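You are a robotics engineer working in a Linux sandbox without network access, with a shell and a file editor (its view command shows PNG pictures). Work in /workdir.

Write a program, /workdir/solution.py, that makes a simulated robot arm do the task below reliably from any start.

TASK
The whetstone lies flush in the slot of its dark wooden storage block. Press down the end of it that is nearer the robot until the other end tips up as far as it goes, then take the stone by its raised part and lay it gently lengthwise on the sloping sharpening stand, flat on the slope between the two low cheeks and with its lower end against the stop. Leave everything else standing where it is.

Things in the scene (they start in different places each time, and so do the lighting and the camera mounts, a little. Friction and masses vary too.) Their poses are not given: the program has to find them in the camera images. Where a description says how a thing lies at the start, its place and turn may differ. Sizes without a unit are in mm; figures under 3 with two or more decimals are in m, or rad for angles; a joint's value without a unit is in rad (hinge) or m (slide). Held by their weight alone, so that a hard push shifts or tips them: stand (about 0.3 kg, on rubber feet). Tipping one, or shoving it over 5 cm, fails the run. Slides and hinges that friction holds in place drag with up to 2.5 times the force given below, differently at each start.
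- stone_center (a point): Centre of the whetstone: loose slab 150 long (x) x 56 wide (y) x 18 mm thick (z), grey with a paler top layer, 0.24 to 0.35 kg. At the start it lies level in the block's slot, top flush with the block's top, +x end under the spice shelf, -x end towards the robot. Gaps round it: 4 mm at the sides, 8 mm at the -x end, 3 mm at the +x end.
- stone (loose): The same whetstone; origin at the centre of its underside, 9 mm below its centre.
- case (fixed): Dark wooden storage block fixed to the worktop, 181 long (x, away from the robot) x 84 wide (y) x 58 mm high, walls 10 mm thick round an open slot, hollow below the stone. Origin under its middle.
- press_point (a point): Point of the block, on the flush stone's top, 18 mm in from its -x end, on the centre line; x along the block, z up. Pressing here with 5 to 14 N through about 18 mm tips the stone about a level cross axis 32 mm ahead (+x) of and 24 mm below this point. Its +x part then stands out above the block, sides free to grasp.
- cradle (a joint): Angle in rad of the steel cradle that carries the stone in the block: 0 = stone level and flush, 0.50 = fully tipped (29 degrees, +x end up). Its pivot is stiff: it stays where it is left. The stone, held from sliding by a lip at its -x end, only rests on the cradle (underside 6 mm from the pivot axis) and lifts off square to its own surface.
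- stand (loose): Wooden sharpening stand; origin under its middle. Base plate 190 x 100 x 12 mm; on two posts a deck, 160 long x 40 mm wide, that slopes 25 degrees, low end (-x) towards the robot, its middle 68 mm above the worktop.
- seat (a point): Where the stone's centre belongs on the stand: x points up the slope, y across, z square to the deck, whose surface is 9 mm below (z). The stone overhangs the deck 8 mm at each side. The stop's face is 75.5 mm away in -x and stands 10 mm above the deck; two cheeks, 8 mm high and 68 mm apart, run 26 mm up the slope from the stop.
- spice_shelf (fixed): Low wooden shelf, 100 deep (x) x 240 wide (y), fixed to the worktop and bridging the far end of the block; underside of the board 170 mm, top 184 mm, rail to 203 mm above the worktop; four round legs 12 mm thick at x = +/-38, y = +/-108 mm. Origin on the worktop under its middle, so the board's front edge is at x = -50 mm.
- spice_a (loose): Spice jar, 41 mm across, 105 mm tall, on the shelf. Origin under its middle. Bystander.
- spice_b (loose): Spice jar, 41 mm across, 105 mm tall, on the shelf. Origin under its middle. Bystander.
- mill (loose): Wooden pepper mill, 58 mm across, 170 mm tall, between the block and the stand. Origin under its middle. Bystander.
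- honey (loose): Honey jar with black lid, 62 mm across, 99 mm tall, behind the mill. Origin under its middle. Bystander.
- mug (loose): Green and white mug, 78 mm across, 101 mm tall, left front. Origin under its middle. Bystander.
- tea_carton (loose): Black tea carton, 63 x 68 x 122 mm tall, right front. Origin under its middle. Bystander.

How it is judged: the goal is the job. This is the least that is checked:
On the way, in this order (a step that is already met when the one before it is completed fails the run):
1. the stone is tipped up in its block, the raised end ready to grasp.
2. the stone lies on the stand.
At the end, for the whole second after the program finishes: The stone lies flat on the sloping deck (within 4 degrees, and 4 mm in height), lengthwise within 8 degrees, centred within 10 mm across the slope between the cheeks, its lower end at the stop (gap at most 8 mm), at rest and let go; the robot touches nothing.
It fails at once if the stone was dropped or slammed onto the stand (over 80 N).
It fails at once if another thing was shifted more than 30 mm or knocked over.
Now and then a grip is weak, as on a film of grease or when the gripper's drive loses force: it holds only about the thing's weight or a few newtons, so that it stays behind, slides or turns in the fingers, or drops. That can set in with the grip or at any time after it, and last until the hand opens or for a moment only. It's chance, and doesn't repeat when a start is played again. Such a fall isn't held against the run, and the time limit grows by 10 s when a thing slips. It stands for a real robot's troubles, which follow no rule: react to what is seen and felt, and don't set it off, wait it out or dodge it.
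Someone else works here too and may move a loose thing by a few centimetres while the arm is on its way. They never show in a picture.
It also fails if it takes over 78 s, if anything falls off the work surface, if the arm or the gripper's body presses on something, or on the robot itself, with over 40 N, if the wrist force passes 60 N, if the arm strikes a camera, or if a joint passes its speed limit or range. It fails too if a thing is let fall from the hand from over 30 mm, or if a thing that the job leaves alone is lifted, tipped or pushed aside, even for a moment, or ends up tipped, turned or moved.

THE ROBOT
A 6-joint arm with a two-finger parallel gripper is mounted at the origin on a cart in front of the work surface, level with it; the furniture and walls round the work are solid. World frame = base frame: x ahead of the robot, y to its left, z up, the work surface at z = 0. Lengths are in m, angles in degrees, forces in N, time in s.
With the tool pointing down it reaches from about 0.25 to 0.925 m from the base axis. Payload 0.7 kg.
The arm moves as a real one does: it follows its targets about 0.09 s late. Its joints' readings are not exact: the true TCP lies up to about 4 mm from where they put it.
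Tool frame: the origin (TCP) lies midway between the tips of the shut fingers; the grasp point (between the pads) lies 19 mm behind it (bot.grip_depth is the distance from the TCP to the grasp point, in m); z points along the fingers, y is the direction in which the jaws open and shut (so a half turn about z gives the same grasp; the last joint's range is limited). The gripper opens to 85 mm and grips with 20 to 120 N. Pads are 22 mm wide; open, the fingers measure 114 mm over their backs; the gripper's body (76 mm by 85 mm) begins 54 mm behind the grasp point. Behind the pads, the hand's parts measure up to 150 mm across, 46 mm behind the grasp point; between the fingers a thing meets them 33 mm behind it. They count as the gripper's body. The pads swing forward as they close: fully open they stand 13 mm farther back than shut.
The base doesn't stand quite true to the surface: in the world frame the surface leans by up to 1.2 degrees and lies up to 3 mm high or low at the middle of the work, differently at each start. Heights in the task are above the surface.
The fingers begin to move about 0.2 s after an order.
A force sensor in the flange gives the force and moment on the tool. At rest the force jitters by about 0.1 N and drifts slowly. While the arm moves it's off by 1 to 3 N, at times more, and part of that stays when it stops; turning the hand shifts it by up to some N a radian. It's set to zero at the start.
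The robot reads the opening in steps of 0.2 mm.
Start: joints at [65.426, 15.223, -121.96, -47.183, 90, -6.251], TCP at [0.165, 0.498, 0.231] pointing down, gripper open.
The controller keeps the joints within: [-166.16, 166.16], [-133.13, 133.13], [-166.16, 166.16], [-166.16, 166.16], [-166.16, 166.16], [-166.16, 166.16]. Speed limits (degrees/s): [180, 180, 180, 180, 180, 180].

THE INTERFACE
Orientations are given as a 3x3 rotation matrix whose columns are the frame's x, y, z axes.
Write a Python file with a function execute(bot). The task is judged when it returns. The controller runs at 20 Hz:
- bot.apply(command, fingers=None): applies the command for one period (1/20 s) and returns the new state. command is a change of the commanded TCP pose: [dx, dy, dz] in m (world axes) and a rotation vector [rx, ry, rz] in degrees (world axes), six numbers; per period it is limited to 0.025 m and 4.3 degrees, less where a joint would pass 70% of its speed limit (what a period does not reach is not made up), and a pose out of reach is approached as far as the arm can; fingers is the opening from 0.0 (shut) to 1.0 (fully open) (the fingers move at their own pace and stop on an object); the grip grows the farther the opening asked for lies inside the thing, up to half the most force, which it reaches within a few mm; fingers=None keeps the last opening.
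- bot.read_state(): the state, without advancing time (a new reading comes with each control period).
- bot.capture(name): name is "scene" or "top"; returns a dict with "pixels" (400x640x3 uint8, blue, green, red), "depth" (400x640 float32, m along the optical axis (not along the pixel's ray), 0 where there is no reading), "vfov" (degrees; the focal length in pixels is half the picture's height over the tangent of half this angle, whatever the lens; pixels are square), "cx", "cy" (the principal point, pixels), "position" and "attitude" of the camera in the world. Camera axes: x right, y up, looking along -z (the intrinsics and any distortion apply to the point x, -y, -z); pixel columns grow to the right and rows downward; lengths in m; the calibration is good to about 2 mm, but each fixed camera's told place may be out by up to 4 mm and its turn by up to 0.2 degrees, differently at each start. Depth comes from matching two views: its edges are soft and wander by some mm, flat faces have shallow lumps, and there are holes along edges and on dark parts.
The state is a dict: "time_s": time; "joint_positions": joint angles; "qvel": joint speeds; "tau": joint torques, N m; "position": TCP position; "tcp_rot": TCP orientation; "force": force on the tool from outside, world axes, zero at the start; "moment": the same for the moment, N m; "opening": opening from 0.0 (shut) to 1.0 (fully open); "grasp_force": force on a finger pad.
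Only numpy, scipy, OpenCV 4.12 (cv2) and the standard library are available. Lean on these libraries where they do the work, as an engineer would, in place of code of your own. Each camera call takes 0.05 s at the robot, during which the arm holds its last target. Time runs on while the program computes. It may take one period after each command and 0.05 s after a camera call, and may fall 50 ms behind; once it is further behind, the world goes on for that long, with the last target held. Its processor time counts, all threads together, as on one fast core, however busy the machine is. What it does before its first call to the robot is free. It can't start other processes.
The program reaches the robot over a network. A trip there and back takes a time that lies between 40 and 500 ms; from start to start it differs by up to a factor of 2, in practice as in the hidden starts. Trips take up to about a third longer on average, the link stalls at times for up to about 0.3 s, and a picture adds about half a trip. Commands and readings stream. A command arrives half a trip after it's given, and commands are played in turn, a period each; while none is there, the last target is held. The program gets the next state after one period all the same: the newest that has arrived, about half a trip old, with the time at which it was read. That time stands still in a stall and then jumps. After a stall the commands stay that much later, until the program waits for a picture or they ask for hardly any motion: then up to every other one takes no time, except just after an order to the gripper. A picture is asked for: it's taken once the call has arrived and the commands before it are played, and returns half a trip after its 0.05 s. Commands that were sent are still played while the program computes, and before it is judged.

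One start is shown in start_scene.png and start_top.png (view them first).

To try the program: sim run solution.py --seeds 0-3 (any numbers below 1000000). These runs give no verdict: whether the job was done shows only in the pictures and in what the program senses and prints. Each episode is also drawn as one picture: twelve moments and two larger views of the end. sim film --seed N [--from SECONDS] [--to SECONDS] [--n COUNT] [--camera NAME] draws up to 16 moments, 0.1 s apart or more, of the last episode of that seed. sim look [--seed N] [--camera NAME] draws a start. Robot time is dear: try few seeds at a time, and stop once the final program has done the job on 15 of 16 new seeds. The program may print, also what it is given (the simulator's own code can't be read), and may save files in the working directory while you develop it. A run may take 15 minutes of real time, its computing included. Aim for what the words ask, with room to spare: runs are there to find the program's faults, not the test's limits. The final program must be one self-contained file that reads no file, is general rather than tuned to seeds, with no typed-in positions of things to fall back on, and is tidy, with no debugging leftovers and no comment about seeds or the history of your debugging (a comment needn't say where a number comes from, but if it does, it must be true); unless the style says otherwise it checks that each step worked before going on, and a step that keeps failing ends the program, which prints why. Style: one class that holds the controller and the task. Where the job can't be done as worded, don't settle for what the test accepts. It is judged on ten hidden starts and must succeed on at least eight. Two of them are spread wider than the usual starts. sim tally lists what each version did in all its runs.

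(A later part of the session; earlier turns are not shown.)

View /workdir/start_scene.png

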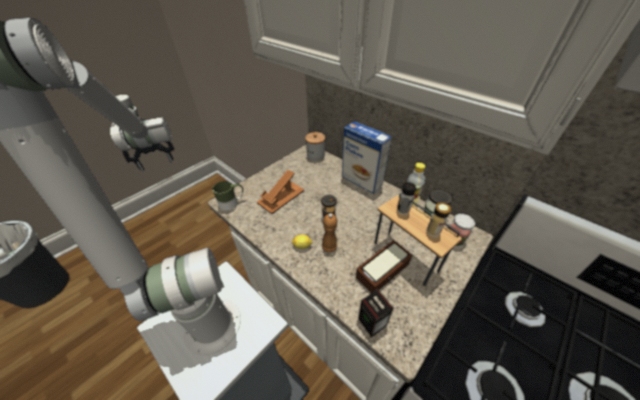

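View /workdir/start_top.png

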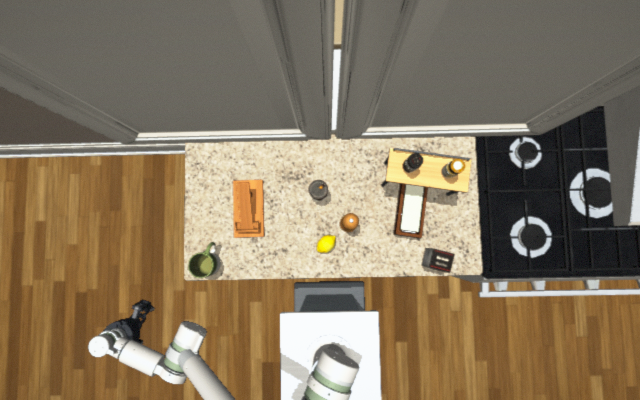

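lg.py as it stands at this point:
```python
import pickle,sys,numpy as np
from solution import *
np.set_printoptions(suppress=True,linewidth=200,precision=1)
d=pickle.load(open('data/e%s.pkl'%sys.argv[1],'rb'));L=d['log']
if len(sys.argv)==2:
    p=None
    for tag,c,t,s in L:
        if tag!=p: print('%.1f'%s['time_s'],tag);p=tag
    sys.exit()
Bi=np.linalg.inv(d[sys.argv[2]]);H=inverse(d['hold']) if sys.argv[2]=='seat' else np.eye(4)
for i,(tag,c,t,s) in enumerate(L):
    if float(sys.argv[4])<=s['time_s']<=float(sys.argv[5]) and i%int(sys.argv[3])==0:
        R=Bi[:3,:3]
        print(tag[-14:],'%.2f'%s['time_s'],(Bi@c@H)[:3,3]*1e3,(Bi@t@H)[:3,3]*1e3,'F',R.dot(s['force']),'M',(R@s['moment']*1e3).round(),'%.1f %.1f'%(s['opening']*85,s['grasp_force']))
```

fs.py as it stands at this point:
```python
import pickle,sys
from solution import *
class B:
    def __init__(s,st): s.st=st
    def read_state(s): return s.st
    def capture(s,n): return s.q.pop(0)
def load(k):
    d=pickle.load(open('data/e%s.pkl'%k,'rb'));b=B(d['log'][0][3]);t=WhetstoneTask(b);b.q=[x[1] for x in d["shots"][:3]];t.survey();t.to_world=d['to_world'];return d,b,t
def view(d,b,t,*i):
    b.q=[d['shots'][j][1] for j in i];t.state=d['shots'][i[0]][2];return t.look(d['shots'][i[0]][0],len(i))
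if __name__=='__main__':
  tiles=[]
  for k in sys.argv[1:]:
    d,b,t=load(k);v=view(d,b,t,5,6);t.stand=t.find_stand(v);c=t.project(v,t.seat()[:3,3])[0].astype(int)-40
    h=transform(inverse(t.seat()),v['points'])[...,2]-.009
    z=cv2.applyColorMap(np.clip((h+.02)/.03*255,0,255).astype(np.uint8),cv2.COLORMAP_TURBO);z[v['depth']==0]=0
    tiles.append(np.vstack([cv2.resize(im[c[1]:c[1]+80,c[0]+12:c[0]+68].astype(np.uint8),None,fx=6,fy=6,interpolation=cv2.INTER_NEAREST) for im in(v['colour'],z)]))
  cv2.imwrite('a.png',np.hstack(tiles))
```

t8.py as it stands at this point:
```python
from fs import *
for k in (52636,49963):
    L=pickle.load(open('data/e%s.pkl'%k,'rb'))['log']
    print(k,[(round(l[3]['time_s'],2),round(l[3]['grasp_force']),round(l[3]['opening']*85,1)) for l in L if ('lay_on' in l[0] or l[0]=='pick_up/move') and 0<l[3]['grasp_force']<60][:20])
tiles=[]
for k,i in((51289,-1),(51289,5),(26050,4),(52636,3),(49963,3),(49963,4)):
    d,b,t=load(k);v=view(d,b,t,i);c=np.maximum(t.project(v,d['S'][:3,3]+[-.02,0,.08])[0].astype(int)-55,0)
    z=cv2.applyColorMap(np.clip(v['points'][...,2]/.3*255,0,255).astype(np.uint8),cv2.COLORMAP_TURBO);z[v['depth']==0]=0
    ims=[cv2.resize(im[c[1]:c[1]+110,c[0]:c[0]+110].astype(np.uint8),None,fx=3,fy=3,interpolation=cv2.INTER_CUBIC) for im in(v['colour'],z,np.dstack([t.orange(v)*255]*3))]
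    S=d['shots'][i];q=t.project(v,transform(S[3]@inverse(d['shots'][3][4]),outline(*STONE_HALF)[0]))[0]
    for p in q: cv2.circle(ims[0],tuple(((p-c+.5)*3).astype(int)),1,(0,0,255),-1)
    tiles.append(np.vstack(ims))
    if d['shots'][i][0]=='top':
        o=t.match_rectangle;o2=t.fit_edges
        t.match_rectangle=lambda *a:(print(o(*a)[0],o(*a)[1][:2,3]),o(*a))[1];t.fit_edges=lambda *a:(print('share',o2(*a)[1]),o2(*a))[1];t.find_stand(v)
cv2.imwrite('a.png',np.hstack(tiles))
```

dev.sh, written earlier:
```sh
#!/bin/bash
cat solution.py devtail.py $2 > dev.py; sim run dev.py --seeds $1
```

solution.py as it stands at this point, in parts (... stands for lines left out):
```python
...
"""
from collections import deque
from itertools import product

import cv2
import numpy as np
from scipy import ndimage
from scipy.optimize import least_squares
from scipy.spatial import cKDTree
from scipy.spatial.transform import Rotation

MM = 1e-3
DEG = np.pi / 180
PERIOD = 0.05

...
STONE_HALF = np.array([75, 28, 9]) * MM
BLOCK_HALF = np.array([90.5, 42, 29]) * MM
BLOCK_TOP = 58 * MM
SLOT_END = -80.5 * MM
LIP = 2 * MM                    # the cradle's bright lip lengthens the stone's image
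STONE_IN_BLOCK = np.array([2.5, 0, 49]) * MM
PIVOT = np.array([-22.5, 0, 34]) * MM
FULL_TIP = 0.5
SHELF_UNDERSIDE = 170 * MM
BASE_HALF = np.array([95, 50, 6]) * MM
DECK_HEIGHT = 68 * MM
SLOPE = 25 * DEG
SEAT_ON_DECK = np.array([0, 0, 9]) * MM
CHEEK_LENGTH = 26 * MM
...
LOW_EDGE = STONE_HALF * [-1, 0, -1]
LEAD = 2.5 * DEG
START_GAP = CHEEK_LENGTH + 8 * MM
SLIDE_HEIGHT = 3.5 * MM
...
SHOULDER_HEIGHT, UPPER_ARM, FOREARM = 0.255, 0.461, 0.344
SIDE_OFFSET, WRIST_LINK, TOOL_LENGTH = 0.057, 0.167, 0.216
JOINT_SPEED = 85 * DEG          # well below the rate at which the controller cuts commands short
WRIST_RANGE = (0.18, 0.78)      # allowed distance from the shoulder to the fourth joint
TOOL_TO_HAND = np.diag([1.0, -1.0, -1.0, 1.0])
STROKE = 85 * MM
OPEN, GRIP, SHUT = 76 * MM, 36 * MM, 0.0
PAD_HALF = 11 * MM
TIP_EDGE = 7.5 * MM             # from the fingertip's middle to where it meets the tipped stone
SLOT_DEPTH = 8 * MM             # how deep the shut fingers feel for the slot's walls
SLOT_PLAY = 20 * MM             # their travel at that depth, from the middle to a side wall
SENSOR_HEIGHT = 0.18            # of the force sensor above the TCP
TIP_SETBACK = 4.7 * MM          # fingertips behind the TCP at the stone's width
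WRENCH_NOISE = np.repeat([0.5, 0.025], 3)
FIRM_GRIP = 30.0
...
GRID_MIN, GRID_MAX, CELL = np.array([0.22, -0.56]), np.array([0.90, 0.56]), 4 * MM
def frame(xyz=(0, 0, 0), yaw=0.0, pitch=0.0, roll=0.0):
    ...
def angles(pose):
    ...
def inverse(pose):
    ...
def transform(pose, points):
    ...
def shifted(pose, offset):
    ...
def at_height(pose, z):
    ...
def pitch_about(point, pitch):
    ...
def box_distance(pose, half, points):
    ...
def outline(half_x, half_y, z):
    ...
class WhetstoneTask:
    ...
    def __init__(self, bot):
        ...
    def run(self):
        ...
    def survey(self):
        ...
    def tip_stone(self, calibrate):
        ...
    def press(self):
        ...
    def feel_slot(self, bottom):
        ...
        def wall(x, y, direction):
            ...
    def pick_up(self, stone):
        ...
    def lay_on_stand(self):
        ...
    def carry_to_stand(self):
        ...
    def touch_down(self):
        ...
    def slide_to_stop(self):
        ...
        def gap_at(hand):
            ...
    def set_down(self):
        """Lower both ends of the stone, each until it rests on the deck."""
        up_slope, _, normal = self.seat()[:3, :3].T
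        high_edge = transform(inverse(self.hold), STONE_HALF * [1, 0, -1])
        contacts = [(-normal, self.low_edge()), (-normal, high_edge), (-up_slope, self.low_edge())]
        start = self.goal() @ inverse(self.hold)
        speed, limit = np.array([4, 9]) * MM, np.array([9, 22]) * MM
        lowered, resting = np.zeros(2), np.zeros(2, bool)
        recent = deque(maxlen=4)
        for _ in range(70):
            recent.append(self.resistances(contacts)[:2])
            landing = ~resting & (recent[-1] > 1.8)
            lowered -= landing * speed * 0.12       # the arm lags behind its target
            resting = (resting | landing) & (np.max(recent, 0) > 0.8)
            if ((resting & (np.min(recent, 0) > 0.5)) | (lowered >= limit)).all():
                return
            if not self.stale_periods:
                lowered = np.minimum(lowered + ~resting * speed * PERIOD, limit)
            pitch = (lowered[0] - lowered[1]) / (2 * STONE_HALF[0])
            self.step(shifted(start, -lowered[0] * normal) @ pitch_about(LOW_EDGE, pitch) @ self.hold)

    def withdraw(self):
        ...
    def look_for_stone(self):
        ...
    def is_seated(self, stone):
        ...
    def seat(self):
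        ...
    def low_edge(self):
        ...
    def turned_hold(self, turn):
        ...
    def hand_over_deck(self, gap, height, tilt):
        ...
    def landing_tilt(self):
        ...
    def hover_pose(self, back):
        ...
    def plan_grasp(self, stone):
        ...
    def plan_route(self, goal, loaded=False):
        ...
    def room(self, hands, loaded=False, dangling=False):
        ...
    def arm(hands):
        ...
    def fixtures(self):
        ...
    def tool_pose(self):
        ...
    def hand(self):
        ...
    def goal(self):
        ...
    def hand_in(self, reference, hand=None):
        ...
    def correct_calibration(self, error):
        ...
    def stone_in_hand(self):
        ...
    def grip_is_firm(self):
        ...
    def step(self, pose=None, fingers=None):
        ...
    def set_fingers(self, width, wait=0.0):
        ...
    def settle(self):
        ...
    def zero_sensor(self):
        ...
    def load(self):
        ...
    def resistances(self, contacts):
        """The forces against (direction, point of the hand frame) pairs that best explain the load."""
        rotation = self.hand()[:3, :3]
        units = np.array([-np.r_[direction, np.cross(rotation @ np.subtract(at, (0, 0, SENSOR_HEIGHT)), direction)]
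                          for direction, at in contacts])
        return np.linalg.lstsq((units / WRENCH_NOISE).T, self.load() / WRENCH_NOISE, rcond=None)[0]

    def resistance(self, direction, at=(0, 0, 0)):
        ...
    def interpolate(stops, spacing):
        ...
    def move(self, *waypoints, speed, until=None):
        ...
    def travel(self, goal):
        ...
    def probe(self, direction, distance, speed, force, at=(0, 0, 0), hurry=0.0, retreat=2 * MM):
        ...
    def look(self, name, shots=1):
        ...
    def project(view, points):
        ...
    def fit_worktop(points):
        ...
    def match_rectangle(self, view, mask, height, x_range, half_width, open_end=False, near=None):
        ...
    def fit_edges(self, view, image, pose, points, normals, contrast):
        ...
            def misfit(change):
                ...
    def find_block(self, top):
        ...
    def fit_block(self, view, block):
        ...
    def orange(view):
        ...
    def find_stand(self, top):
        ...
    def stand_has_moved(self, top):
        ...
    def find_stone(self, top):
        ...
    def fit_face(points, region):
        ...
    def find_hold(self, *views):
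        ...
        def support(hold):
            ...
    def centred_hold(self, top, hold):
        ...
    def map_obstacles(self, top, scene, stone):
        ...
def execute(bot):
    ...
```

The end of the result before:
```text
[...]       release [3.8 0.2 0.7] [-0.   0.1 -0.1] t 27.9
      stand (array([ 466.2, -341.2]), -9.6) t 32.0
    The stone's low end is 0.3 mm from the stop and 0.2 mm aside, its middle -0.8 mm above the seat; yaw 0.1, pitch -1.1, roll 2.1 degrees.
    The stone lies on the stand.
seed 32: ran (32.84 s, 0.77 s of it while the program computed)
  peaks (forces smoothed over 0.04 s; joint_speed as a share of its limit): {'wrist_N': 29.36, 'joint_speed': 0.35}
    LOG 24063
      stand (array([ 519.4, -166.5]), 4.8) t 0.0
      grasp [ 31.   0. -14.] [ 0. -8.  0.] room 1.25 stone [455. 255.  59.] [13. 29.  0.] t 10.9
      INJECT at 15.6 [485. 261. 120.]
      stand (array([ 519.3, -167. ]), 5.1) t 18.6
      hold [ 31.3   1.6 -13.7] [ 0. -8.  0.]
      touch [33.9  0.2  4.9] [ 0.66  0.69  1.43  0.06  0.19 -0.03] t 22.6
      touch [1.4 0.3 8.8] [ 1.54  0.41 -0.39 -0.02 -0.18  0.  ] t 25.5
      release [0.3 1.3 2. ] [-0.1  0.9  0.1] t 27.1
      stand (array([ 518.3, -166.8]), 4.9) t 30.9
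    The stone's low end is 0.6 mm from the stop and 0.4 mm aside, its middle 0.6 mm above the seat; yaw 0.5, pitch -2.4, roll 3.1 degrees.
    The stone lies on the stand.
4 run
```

```bash
cd /workdir; python3 lg.py 45333 B 2 17.4 18.3|cut -c1-150; python3 lg.py 31631 seat 1 27.5 29.6
```

```text
_to_stand/move 17.43 [  -2.5 -294.3  240. ] [  -3.  -247.3  242. ] F [ 0.3 -1.5 -0.6] M [-22. 178.  39.] 54.5 66.4
_to_stand/move 17.53 [  -1.6 -319.1  240. ] [  -1.5 -272.2  242.6] F [ 0.5 -1.  -2. ] M [-35. 117.  33.] 54.5 66.4
_to_stand/move 17.63 [  -0.6 -343.9  240. ] [  -1.7 -297.   241.8] F [-2.  -3.4  0.3] M [-37. 116.  46.] 55.4 13.8
_to_stand/move 17.73 [   0.3 -368.7  240. ] [  -2.9 -321.5  240.9] F [-1.  -3.6 -3. ] M [-35. 183.  36.] 55.4 12.6
_to_stand/move 17.83 [   1.2 -393.5  240. ] [  -2.  -346.1  242.6] F [-0.  -3.1  0.6] M [-27. 144.  43.] 55.4 12.6
_to_stand/move 17.93 [   2.1 -418.3  240. ] [  -0.9 -370.9  243.7] F [ 0.4 -3.  -1.2] M [-36. 141.  44.] 55.4 12.6
_to_stand/move 18.03 [   3.1 -443.1  240. ] [   0.  -395.6  243.8] F [-0.8 -1.9 -2.7] M [-33. 136.  33.] 55.4 12.6
_to_stand/move 18.13 [   0.5 -467.2  240. ] [   1.  -420.3  243.8] F [-0.8 -3.8 -3.9] M [-19. 154.  30.] 54.5 66.0
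_to_stand/move 18.23 [  -7.  -490.2  240. ] [   1.6 -442.9  243.8] F [ 0.5 -0.6 -3. ] M [-24.  90.  20.] 54.5 66.0
op/probe/probe 27.52 [-1.2  0.9  7.5] [0.7 1.2 8. ] F [ 2.7  0.2 -2.5] M [-50.  69. -60.] 54.5 66.4
op/probe/probe 27.56 [1.3 0.8 7.5] [0.7 1.1 8. ] F [ 3.6  0.5 -1.9] M [-69. -75. -36.] 54.5 66.4
stand/set_down 27.60 [1.3 0.8 7.2] [0.7 1.1 8.1] F [ 4.5 -0.1 -2. ] M [ -97. -220.  -22.] 54.5 66.4
stand/set_down 27.67 [1.3 0.8 6.9] [0.4 1.2 8.1] F [ 4.5  0.3 -1.7] M [ -49. -236.  -47.] 54.5 66.3
stand/set_down 27.71 [1.3 0.8 6.6] [0.3 1.2 8.1] F [ 4.   0.1 -1.6] M [ -32. -102.  -67.] 54.5 66.4
stand/set_down 27.76 [1.3 0.8 6.3] [0.1 1.1 8. ] F [ 6.1  0.7 -0.4] M [  97. -447. -117.] 54.5 66.4
stand/set_down 27.82 [1.4 0.8 5.9] [-1.   0.9  7.4] F [ 5.7  1.3 -0.3] M [  55. -404.  -99.] 54.5 66.5
stand/set_down 27.86 [1.3 0.8 6.4] [-1.5  0.8  6.9] F [ 6.8  0.8 -0.7] M [ -48. -385.  -70.] 54.5 66.6
stand/set_down 27.91 [1.3 0.8 6.6] [-1.7  1.   6.3] F [ 5.8 -1.  -0.7] M [-114. -365.  -25.] 54.5 66.6
stand/set_down 27.97 [1.3 0.8 6.6] [-1.6  1.4  5.9] F [ 3.8 -0.3 -1.7] M [-191. -208.   27.] 54.5 66.5
stand/set_down 28.01 [1.3 0.8 6.6] [-1.6  1.6  5.8] F [ 2.9  0.2 -1.7] M [ 21.  89. -85.] 54.5 66.5
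stand/set_down 28.06 [1.3 0.8 6.6] [-1.4  1.7  6. ] F [ 0.8  0.3 -2.8] M [ -4. 317. -89.] 54.5 66.4
stand/set_down 28.12 [1.3 0.8 6.6] [-1.2  1.7  6.1] F [ 1.3  0.4 -2.6] M [-18. 313. -82.] 54.5 66.4
stand/set_down 28.17 [1.3 0.8 6.5] [-1.1  1.7  6.1] F [ 0.7  0.4 -3. ] M [-24. 341. -90.] 54.5 66.4
stand/set_down 28.21 [1.3 0.8 6.4] [-1.   1.8  6.2] F [ 1.1  0.6 -2.4] M [ -9. 328. -94.] 54.5 66.4
stand/set_down 28.27 [1.2 0.8 6.3] [-0.8  1.8  6.3] F [ 1.   0.9 -2.6] M [ -5. 324. -79.] 54.5 66.4
stand/set_down 28.30 [1.2 0.8 6.2] [-0.6  1.9  6.5] F [ 0.8  0.9 -2.3] M [-15. 315. -80.] 54.5 66.4
stand/set_down 28.36 [1.2 0.8 6.1] [-0.1  2.   6.8] F [ 0.2  0.7 -1.6] M [  8. 318. -69.] 54.5 66.3
stand/set_down 28.40 [1.2 0.8 6. ] [0.5 2.1 7. ] F [ 0.9  1.5 -2.4] M [-16. 330. -64.] 54.5 66.3
stand/set_down 28.46 [1.2 0.8 5.9] [1.3 2.1 7.4] F [ 0.6 -0.  -2.3] M [ -6. 320. -55.] 54.5 66.3
stand/set_down 28.52 [1.2 0.8 5.8] [2.2 2.1 7.9] F [ 0.4 -0.6 -3.1] M [-37. 324. -58.] 54.5 66.3
stand/set_down 28.56 [1.1 0.8 5.7] [2.8 2.2 8.1] F [ 0.3 -0.1 -3.3] M [-32. 325. -63.] 54.5 66.3
stand/set_down 28.59 [1.1 0.8 5.6] [3.2 2.2 8.3] F [ 0.7  0.4 -3.5] M [-44. 328. -76.] 54.5 66.3
stand/set_down 28.67 [1.1 0.8 5.5] [3.4 2.1 8. ] F [ 0.4  0.  -3.2] M [-29. 333. -60.] 54.5 66.3
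stand/set_down 28.69 [1.1 0.8 5.4] [3.4 2.  7.8] F [-0.2 -0.  -3.2] M [ -6. 334. -64.] 54.5 66.3
stand/set_down 28.77 [1.1 0.8 5.3] [3.2 1.9 7.1] F [ 0.9 -0.1 -3. ] M [-11. 347. -77.] 54.5 66.3
stand/set_down 28.80 [1.1 0.8 5.2] [3.1 1.9 6.9] F [ 1.   0.3 -2.5] M [-25. 418. -86.] 54.5 66.3
stand/set_down 28.85 [1.  0.8 5.1] [3.2 1.8 6.6] F [ 1.2  0.3 -0.8] M [-11. 529. -98.] 54.5 66.4
stand/set_down 28.91 [1.  0.8 5. ] [3.2 1.8 6.2] F [1.2 0.6 0.3] M [   9.  696. -114.] 54.5 66.5
stand/set_down 28.97 [1.1 0.8 5. ] [3.3 1.8 5.9] F [0.9 0.8 1.3] M [  54.  848. -158.] 54.5 66.7
stand/set_down 29.02 [1.1 0.8 4.8] [3.2 1.7 5.9] F [1.9 1.8 2.7] M [ 200.  705. -220.] 54.5 66.8
stand/set_down 29.06 [1.2 0.8 4.6] [3.1 1.6 5.8] F [2.2 1.7 3.2] M [ 183.  749. -207.] 54.5 66.8
stand/set_down 29.11 [1.2 0.8 4.3] [2.8 1.3 5.6] F [2.  0.9 2.7] M [  23.  788. -140.] 54.5 66.9
stand/set_down 29.15 [1.3 0.8 4.1] [2.7 1.3 5.5] F [3.7 1.3 4.3] M [  49.  609. -126.] 54.5 66.9
stand/set_down 29.22 [1.3 0.8 3.9] [0.7 0.8 4.4] F [2.9 1.7 5.8] M [  46.  762. -124.] 54.5 67.2
aw/set_fingers 29.27 [1.3 0.8 3.9] [-0.4  0.5  3.9] F [3.1 1.5 5.9] M [  96.  789. -130.] 54.5 67.2
aw/set_fingers 29.31 [1.3 0.8 3.9] [-1.   0.4  3.7] F [3.9 1.2 5.9] M [  88.  792. -158.] 54.5 67.2
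aw/set_fingers 29.36 [1.3 0.8 3.9] [-1.5  0.2  3.5] F [6.9 3.  4.6] M [ 299.  234. -235.] 54.5 67.2
aw/set_fingers 29.41 [1.3 0.8 3.9] [-1.5  0.1  3.4] F [5.4 2.6 5. ] M [ 245.  442. -235.] 54.5 67.2
aw/set_fingers 29.46 [1.3 0.8 3.9] [-1.5  0.1  3.4] F [4.6 2.3 4.5] M [ 275.  486. -247.] 54.5 67.2
aw/set_fingers 29.51 [1.3 0.8 3.9] [-1.5  0.1  3.4] F [4.9 2.8 4.7] M [ 280.  464. -235.] 54.5 67.2
aw/set_fingers 29.57 [1.3 0.8 3.9] [-1.6  0.1  3.3] F [ 3.5 -1.5 -0.3] M [-148.  -73.   15.] 55.9 5.2
aw/set_fingers 29.60 [1.3 0.8 3.9] [-2.  -0.1  3.1] F [ 1.7 -0.2 -0.6] M [ 28. 228. -59.] 60.4 0.0
```

```bash
cd /workdir; python3 - <<'E'
exec(open('ed.py').read())
rep("import least_squares\n","import least_squares, nnls\n")
rep("np.linalg.lstsq((units / WRENCH_NOISE).T, self.load() / WRENCH_NOISE, rcond=None)[0]","nnls((units / WRENCH_NOISE).T, self.load() / WRENCH_NOISE)[0]")
rep("(np.max(recent, 0) > 0.8)","(np.max(recent, 0) > 1.2)")
rep("(np.min(recent, 0) > 0.5)","(np.min(recent, 0) > 0.8)")
save()
E
sed -i 's/^WIDTH=.*/WIDTH=55.8;DUR=.45/' inj.py; ./dev.sh 29-32 inj.py | grep -v -E "printed|cal \[|Tipped|drawn"
```

```text
seed 29: stopped at 19.95 s: the force at the wrist passed 60 N (19.95 s, 0.7 s of it while the program computed)
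  peaks (forces smoothed over 0.04 s; joint_speed as a share of its limit): {'wrist_N': 60.15, 'joint_speed': 0.46}
    LOG 58134
      stand (array([454.4, 261.5]), -3.2) t 0.0
      grasp [ 31.   0. -14.] [ 0. -8.  0.] room 1.25 stone [ 429. -196.   59.] [-12.  29.   0.] t 11.1
      INJECT at 18.5 [429. 233. 282.]
      stand (array([454.4, 261.7]), -3.3) t 19.1
      hold [ 31.3   0.  -13.7] [ 0. -8.  0.]
seed 30: stopped at 78.00 s: out of time (78.0 s, 0.42 s of it while the program computed)
  peaks (forces smoothed over 0.04 s; joint_speed as a share of its limit): {'wrist_N': 26.6, 'joint_speed': 0.46}
    LOG 58421
      stand (array([451.1, 116.8]), -11.1) t 0.0
      grasp [ 31.   0. -14.] [ 0. -8.  0.] room 1.25 stone [ 544. -182.   59.] [ 1. 29.  0.] t 13.1
      INJECT at 19.7 [439. 112. 239.]
      stand (array([450.6, 117.3]), -11.4) t 20.1
    The stone has shifted in the fingers.
      hold [31.7  0.  -9.7] [  0. -53.   0.]
      probe none
    The stone did not meet the deck.
    The stone slipped out of the hand.
      release [35.1 -0.2 74.8] [ 0.  37.2 -0. ] t 26.4
      stand (array([451.3, 116.7]), -11.1) t 29.6
    The stone's low end is -174.7 mm from the stop and 5.1 mm aside, its middle 10.0 mm above the seat; yaw -1.5, pitch -27.4, roll -5.6 degrees.
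    The stone is not seated; taking it again.
      grasp [ 38.   0. -10.] [ 0. -0.  0.] room 1.08 stone [285. 153.   9.] [-12.  -0.   0.] t 30.4
      stand (array([450.5, 117.2]), -11.3) t 37.5
      hold [38.   0.8 -9.7] [ 0. -0.  0.]
      touch [33.9  0.3  1.8] [ 1.05  0.06  3.31 -0.04  0.12  0.03] t 41.9
      touch [34.4 -0.3  4.8] [ 0.44  0.6  -1.62 -0.01 -0.2   0.02] t 42.5
      touch [32.8 -1.   6.5] [ 4.04  0.84  1.59  0.24 -0.6  -0.03] t 44.0
      touch [28.4 -0.7  7.1] [ 4.96  0.32  0.68 -0.02 -0.71  0.11] t 45.6
      touch [33.4  0.4  9.2] [ 0.4   0.33 -0.5  -0.01 -0.18  0.05] t 46.9
      touch [38.5  0.4 10. ] [ 1.94 -0.47  0.49  0.   -0.16 -0.03] t 47.9
      touch [24.8  0.3  9.4] [ 4.19 -0.56 -0.12  0.01 -0.61  0.06] t 50.0
    The stone did not reach the stop.
      stand (array([438.3, 118.2]), -13.7) t 51.9
      hold [38.  -0.9 -9.7] [ 0. -0.  0.]
      touch [34.1  0.3 -0.1] [ 0.71 -0.75  6.51 -0.17  0.09  0.09] t 56.5
      touch [34.3  0.4 -0.2] [ 0.88  0.77 -9.15  0.37 -0.04  0.01] t 56.8
      touch [33.9 -1.   4.7] [ 5.59  0.16  1.93  0.14 -0.85  0.07] t 58.1
      touch [38.7  0.4  6.6] [ 0.86 -0.33 -0.17  0.01 -0.19  0.02] t 59.3
      touch [44.2  0.5  7.4] [ 1.16  1.19 -0.7  -0.02 -0.18 -0.02] t 60.4
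      touch [29.3  0.3  6.8] [ 5.1   0.41  1.08  0.03 -0.63  0.06] t 62.5
      touch [34.7  0.6  8.7] [ 0.98  0.44 -0.24 -0.01 -0.18  0.02] t 63.7
    The stone did not reach the stop.
      stand (array([431.1, 119.1]), -15.1) t 65.9
      hold [38.   1.6 -9.7] [ 0. -0.  0.]
      touch [33.9  0.3  2.7] [ 0.97 -0.64  3.86 -0.    0.12  0.  ] t 70.3
      touch [35.   0.1  4.9] [ 0.25  0.63 -0.08  0.04 -0.19 -0.  ] t 70.8
      touch [33.1 -1.1  7.2] [ 2.99  0.16  0.55 -0.04 -0.5   0.1 ] t 72.1
      touch [28.9 -0.2  8.1] [ 4.51  0.05  0.73 -0.07 -0.71  0.14] t 73.7
      touch [25.2 -0.4  8.7] [ 1.67  0.07 -0.08  0.01 -0.42  0.08] t 75.2
    The stone met a cheek; moving it over.
      touch [30.4  6.2 10.2] [ 0.87  0.22 -0.37  0.04 -0.23 -0.01] t 76.3
seed 31: ran (48.24 s, 2.11 s of it while the program computed)
  peaks (forces smoothed over 0.04 s; joint_speed as a share of its limit): {'wrist_N': 33.63, 'joint_speed': 0.44}
    LOG 62880
      stand (array([ 465.3, -358.3]), -9.4) t 0.0
      grasp [ 31.   0. -14.] [  0. -16.   0.] room 1.1 stone [548. 261.  59.] [-4. 29.  0.] t 11.4
      INJECT at 17.3 [535.  51. 242.]
    The stone slipped out of the hand.
      release [ 67.5 203.4 152.6] [1.2 1.2 0.5] t 18.3
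      stand (array([ 465.3, -358.4]), -9.4) t 22.0
    The stone's low end is -7.1 mm from the stop and 62.2 mm aside, its middle -52.3 mm above the seat; yaw 60.2, pitch -13.8, roll 21.7 degrees.
    The stone is not seated; taking it again.
      grasp [  0.   0. -10.] [ 0. -0.  0.] room 1.08 stone [ 466. -231.    9.] [48. -0.  0.] t 22.7
      stand (array([ 465. , -359.2]), -9.2) t 33.4
      hold [ 0.   0.  -9.7] [ 0. -0.  0.]
      touch [34.   0.3  1.9] [ 0.08  0.62  2.57  0.18  0.09 -0.05] t 37.6
      touch [1.1 0.3 5.9] [ 0.88  0.09 -0.37  0.02 -0.23  0.01] t 40.6
      release [2.9 0.1 0.7] [ 0.  -0.1 -0.1] t 41.8
      stand (array([ 464.3, -359.1]), -9.9) t 46.3
    The stone's low end is 3.8 mm from the stop and 4.4 mm aside, its middle 0.4 mm above the seat; yaw -3.7, pitch 0.7, roll 0.9 degrees.
    The stone lies on the stand.
seed 32: ran (48.18 s, 1.02 s of it while the program computed)
  peaks (forces smoothed over 0.04 s; joint_speed as a share of its limit): {'wrist_N': 29.19, 'joint_speed': 0.43}
    LOG 4837
      stand (array([ 519.4, -166.5]), 4.8) t 0.0
      grasp [ 31.   0. -14.] [ 0. -8.  0.] room 1.25 stone [455. 255.  59.] [13. 29.  0.] t 11.0
      INJECT at 15.7 [485. 261. 120.]
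      stand (array([ 519.5, -166.9]), 5.2) t 19.6
    The stone has shifted in the fingers.
      hold [28.4  0.  -4.2] [  0. -80.   0.]
      touch [-0.5  0.7 60.9] [ 0.83  0.14  3.81  0.16  0.3  -0.1 ] t 22.6
    An early touch: the stone has turned in the fingers.
      touch [34.6  0.   9.2] [-0.87 -0.61 -1.06 -0.04 -0.29  0.03] t 25.1
      touch [37.4  0.7  8.9] [ 4.12 -0.99 10.83  0.12  1.71  0.03] t 26.1
      touch [25.2  0.4 10.4] [ 1.22 -0.43  0.02  0.   -0.01  0.  ] t 28.0
      touch [20.6  1.3 10.7] [ 1.58  0.17  0.36  0.02 -0.01  0.03] t 29.6
      touch [25.5  0.1 12.4] [ 1.08  0.08 -0.42  0.   -0.01  0.01] t 30.4
      touch [28.  -0.4 11.7] [ 0.84 -1.14  0.44 -0.02 -0.03  0.01] t 31.3
    The stone met a cheek; moving it over.
    The stone did not reach the stop.
      stand (array([ 519.8, -167.2]), 4.7) t 33.3
    The stone has shifted in the fingers.
      hold [28.5  0.  -4.1] [  0.  -77.4   0. ]
      touch [33.5  0.4 14. ] [ 0.4   0.7   2.94  0.07  0.67 -0.06] t 35.9
    An early touch: the stone has turned in the fingers.
      touch [29.6  0.9  8.1] [ 2.77  0.18  7.89  0.15  1.28 -0.02] t 37.2
      touch [5.5 0.3 9.8] [ 0.87 -0.2   0.35 -0.01 -0.05  0.01] t 39.9
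      touch [4.1 0.5 9.1] [ 1.    0.32  0.04 -0.   -0.04 -0.02] t 41.6
      release [5.9 0.3 9.5] [0.  1.5 0.1] t 42.5
      stand (array([ 519.3, -167. ]), 4.6) t 46.3
    The stone's low end is 0.7 mm from the stop and -0.6 mm aside, its middle 1.4 mm above the seat; yaw -0.2, pitch -3.3, roll 2.6 degrees.
    The stone lies on the stand.
4 run
```

```bash
cd /workdir; python3 lg.py 58134 S 1 19.0 20.2|cut -c1-150; python3 lg.py 58421 seat 2 41.5 46|cut -c1-150; cat > t8.py <<'E'
from fs import *
tiles=[]
for k,i in((58134,3),(58421,3),(58421,7),(58421,9),(58421,10),(58421,11)):
    d,b,t=load(k);v=view(d,b,t,i);c=np.maximum(t.project(v,d['S'][:3,3]+[-.06,0,.06])[0].astype(int)-60,0)
    im=cv2.resize(v['colour'][c[1]:c[1]+120,c[0]:c[0]+120].astype(np.uint8),None,fx=5,fy=5,interpolation=cv2.INTER_CUBIC)
    S=d['shots'][i];q=t.project(v,transform(S[3]@inverse(S[4]),outline(*STONE_HALF)[0]))[0]
    for p in q: cv2.circle(im,tuple(((p-c+.5)*5).astype(int)),1,(0,0,255),-1)
    tiles.append(im)
cv2.imwrite('a.png',np.vstack([np.hstack(tiles[:3]),np.hstack(tiles[3:])]))
E
python3 t8.py
```

View /workdir/a.png

```text
o_stand/settle 19.02 [-30.1  -0.3 200. ] [-30.6  -0.2 204.6] F [ 1.4 -6.9 -3.3] M [-100.  267. -157.] 55.9 5.3
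o_stand/settle 19.07 [-30.1  -0.3 200. ] [-30.5  -0.2 202.2] F [ 2.2 -8.2 -2.1] M [-352.  236. -218.] 55.9 5.4
o_stand/settle 19.11 [-30.1  -0.3 200. ] [-30.1   0.1 202.1] F [ 2.5 -5.5  0.2] M [139. 174. -75.] 55.9 2.1
_to_stand/move 19.55 [-28.9  -0.3 199.1] [-29.3   0.7 203.1] F [-2.  -8.3 10. ] M [-399.  553. -265.] 53.8 62.8
_to_stand/move 19.62 [-26.6  -0.3 197.4] [-29.3   0.7 203.1] F [-1.9 -8.1 10.2] M [-409.  562. -273.] 53.8 62.8
_to_stand/move 19.67 [-23.   -0.3 194.9] [-29.2   0.7 203.1] F [-2.2 -8.9 11.2] M [-476.  560. -296.] 53.8 62.9
_to_stand/move 19.71 [-18.4  -0.3 191.5] [-28.9   0.8 203.1] F [-3.5 -9.4 14.4] M [-709.  580. -338.] 53.8 63.3
_to_stand/move 19.76 [-12.5  -0.2 187.2] [-27.9   1.  203.2] F [ -7.3 -10.7  23.9] M [-1372.   601.  -533.] 53.8 64.3
_to_stand/move 19.82 [ -6.7  -0.2 183. ] [-25.1   1.4 203.5] F [-14.2 -14.8  42.1] M [-2781.   722.  -931.] 54.0 66.4
tand/move/move 19.86 [ -8.5  -0.  185. ] [-21.4   2.4 203.7] F [-15.4 -11.1  49.8] M [-1857.   505.  -756.] 54.0 68.4
wn/probe/probe 41.54 [51.   4.1 -5.9] [51.3  4.4 -3.5] F [ 1.4 -0.1 -1.5] M [-37. 502. -54.] 55.0 62.4
wn/probe/probe 41.65 [51.   4.2 -6.7] [51.3  4.4 -4.3] F [ 1.3  0.1 -0.8] M [-47. 512. -64.] 55.0 62.5
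wn/probe/probe 41.74 [50.9  4.2 -7.5] [51.3  4.4 -5.1] F [ 1.8  0.8 -0.7] M [-60. 533. -42.] 55.0 62.5
wn/probe/probe 41.85 [50.9  4.2 -8.3] [51.3  4.5 -5.9] F [1.5 0.6 0.3] M [-67. 548. -28.] 55.0 62.6
wn/probe/probe 41.94 [51.   4.  -2.8] [51.3  4.5 -6.7] F [1.4 0.7 0.4] M [-99. 554.  -1.] 55.0 62.6
e/probe/settle 42.05 [51.   4.  -2.8] [51.3  4.5 -7.5] F [1.7 0.8 0.4] M [-141.  554.  -18.] 55.0 62.7
e/probe/settle 42.15 [51.   4.  -2.8] [51.7  4.5 -7.2] F [-0.2  0.6 -0.3] M [-100.  885.  -60.] 55.0 62.5
e/probe/settle 42.26 [51.   4.  -2.8] [52.4  4.3 -4.6] F [ 0.6  1.3 -0.8] M [  11.  692. -114.] 55.0 62.3
op/probe/probe 42.34 [50.1  4.  -2.8] [52.3  4.2 -4. ] F [ 1.4  1.6 -1.2] M [  20.  530. -105.] 55.0 62.3
op/probe/probe 42.45 [48.5  3.9 -2.8] [51.9  3.9 -3.6] F [ 0.6  1.1 -1.8] M [ -6. 509. -83.] 55.0 62.3
op/probe/probe 42.55 [52.3  4.1 -2.8] [51.3  3.6 -3.3] F [ 1.8  1.1 -2.2] M [  9. 489. -84.] 55.0 62.3
e_to_stop/move 42.65 [53.5  4.2 -2.6] [51.   3.3 -2.5] F [ 4.3  1.8 -2.6] M [ 285.  -34. -147.] 55.0 62.2
e_to_stop/move 42.75 [55.1  4.3 -2.3] [50.5  3.2 -2. ] F [ 4.2  2.3 -1.6] M [249. -96. -90.] 55.0 62.2
e_to_stop/move 42.85 [56.3  4.3 -2.1] [50.6  3.2 -2.3] F [-0.2  0.7 -2.1] M [-40. 558. -54.] 55.0 62.3
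e/probe/settle 42.95 [56.3  4.3 -2.1] [52.3  3.9 -2.2] F [-0.2 -0.1 -2.6] M [-34. 541. -51.] 55.0 62.4
e/probe/settle 43.04 [56.3  4.3 -2.1] [54.3  4.7 -1.8] F [-0.1  0.7 -3.6] M [-80. 492. -38.] 55.0 62.4
e/probe/settle 43.16 [56.3  4.3 -2.1] [55.5  5.2 -1.5] F [ 0.1  0.9 -2.8] M [-55. 489. -36.] 55.0 62.4
op/probe/probe 43.26 [54.7  4.2 -2.1] [55.6  5.4 -1.5] F [ 0.2  0.8 -2.2] M [-58. 506. -45.] 55.0 62.4
op/probe/probe 43.33 [53.1  4.2 -2.1] [55.7  5.4 -1.5] F [ 0.6  0.9 -2. ] M [-35. 506. -34.] 55.0 62.4
op/probe/probe 43.33 [52.2  4.1 -2.1] [55.7  5.4 -1.5] F [ 0.6  0.9 -2. ] M [-35. 506. -34.] 55.0 62.4
op/probe/probe 43.53 [51.4  4.1 -2.1] [56.8  5.7 -0.7] F [ 0.4  0.5 -2.3] M [-51. 476. -48.] 55.0 62.4
op/probe/probe 43.65 [49.8  4.  -2.1] [56.7  5.6 -0.2] F [ 1.3  0.8 -3.2] M [-49. 426. -76.] 55.0 62.3
op/probe/probe 43.75 [48.2  3.9 -2.1] [54.7  4.9 -0.6] F [ 2.   1.3 -2. ] M [-40. 474. -99.] 55.0 62.3
op/probe/probe 43.84 [46.6  3.8 -2.1] [52.9  4.2 -1.1] F [ 1.8  1.3 -2.3] M [-48. 477. -89.] 55.0 62.3
op/probe/probe 43.95 [44.9  3.7 -2.1] [50.7  3.2 -1.7] F [ 1.2  1.  -1.7] M [-11. 485. -85.] 55.0 62.3
op/probe/probe 44.05 [50.8  4.  -2.1] [50.   2.9 -1.6] F [ 5.1  2.1 -1.8] M [ 116. -226.  -22.] 55.0 62.5
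e_to_stop/move 44.15 [52.   4.1 -1.9] [48.   3.  -1.6] F [ 6.4  1.5 -1.3] M [ -50. -279.   60.] 55.0 63.1
e_to_stop/move 44.25 [53.6  4.2 -1.6] [46.3  3.1 -1.8] F [7.5 1.2 0.8] M [ 150. -519.  -22.] 55.0 62.8
e_to_stop/move 44.36 [54.8  4.2 -1.4] [46.2  3.6 -3.1] F [ 1.1  0.6 -1.4] M [-116.  722.  -45.] 55.0 62.6
e/probe/settle 44.45 [54.8  4.2 -1.4] [48.2  4.5 -2.6] F [-0.2  0.7 -0.7] M [-84. 669. -41.] 55.0 62.5
e/probe/settle 44.55 [54.8  4.2 -1.4] [51.   5.6 -1.7] F [-0.8  0.1 -1.7] M [-61. 612. -31.] 55.0 62.4
e/probe/settle 44.65 [54.8  4.2 -1.4] [53.   5.7 -1.1] F [ 0.4 -0.2 -1.4] M [-39. 593. -82.] 55.0 62.4
e/probe/settle 44.75 [54.8  4.2 -1.4] [53.8  5.3 -1. ] F [ 0.2  0.3 -2.4] M [-43. 592. -82.] 55.0 62.3
op/probe/probe 44.86 [53.1  4.1 -1.4] [54.3  4.9 -1. ] F [-0.   0.8 -1.9] M [-32. 602. -82.] 55.0 62.3
op/probe/probe 44.95 [51.5  4.  -1.4] [54.5  4.7 -1. ] F [ 0.3  0.7 -2. ] M [-19. 598. -91.] 55.0 62.3
op/probe/probe 45.05 [49.9  3.9 -1.4] [54.8  4.8 -0.8] F [ 0.  0. -2.] M [-82. 626. -39.] 55.0 62.4
op/probe/probe 45.15 [48.3  3.8 -1.4] [55.9  5.   0.3] F [ 1.   0.6 -2.2] M [-12. 472. -71.] 55.0 62.3
op/probe/probe 45.25 [46.6  3.7 -1.4] [53.9  4.3  0.3] F [ 1.4  1.4 -1.4] M [-33. 498. -84.] 55.0 62.4
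op/probe/probe 45.35 [45.   3.6 -1.4] [51.3  3.1 -0.4] F [ 1.3  1.  -1.8] M [-50. 514. -84.] 55.0 62.4
op/probe/probe 45.45 [43.4  3.5 -1.4] [49.   2.6 -1. ] F [ 1.2  0.5 -1.1] M [-44. 509. -66.] 55.0 62.4
op/probe/probe 45.56 [41.8  3.5 -1.4] [46.5  2.9 -1.1] F [ 1.4  0.8 -1.8] M [-85. 495. -46.] 55.0 62.5
op/probe/probe 45.64 [46.3  3.7 -1.4] [45.7  3.2 -0.8] F [ 6.4  0.3 -0.3] M [-180. -307.  136.] 55.0 63.4
e_to_stop/move 45.75 [47.5  3.8 -1.2] [43.8  3.6 -0.7] F [ 5.7  1.4 -1.5] M [-119. -334.  141.] 55.0 63.3
e_to_stop/move 45.84 [49.1  3.9 -0.9] [42.6  3.5 -1.4] F [5.8 2.4 0.1] M [  87. -282.   -0.] 55.0 62.8
e_to_stop/move 45.95 [50.3  3.9 -0.7] [42.6  3.8 -2.2] F [ 0.8  0.4 -1.1] M [-178.  733.  -33.] 55.0 62.7
```

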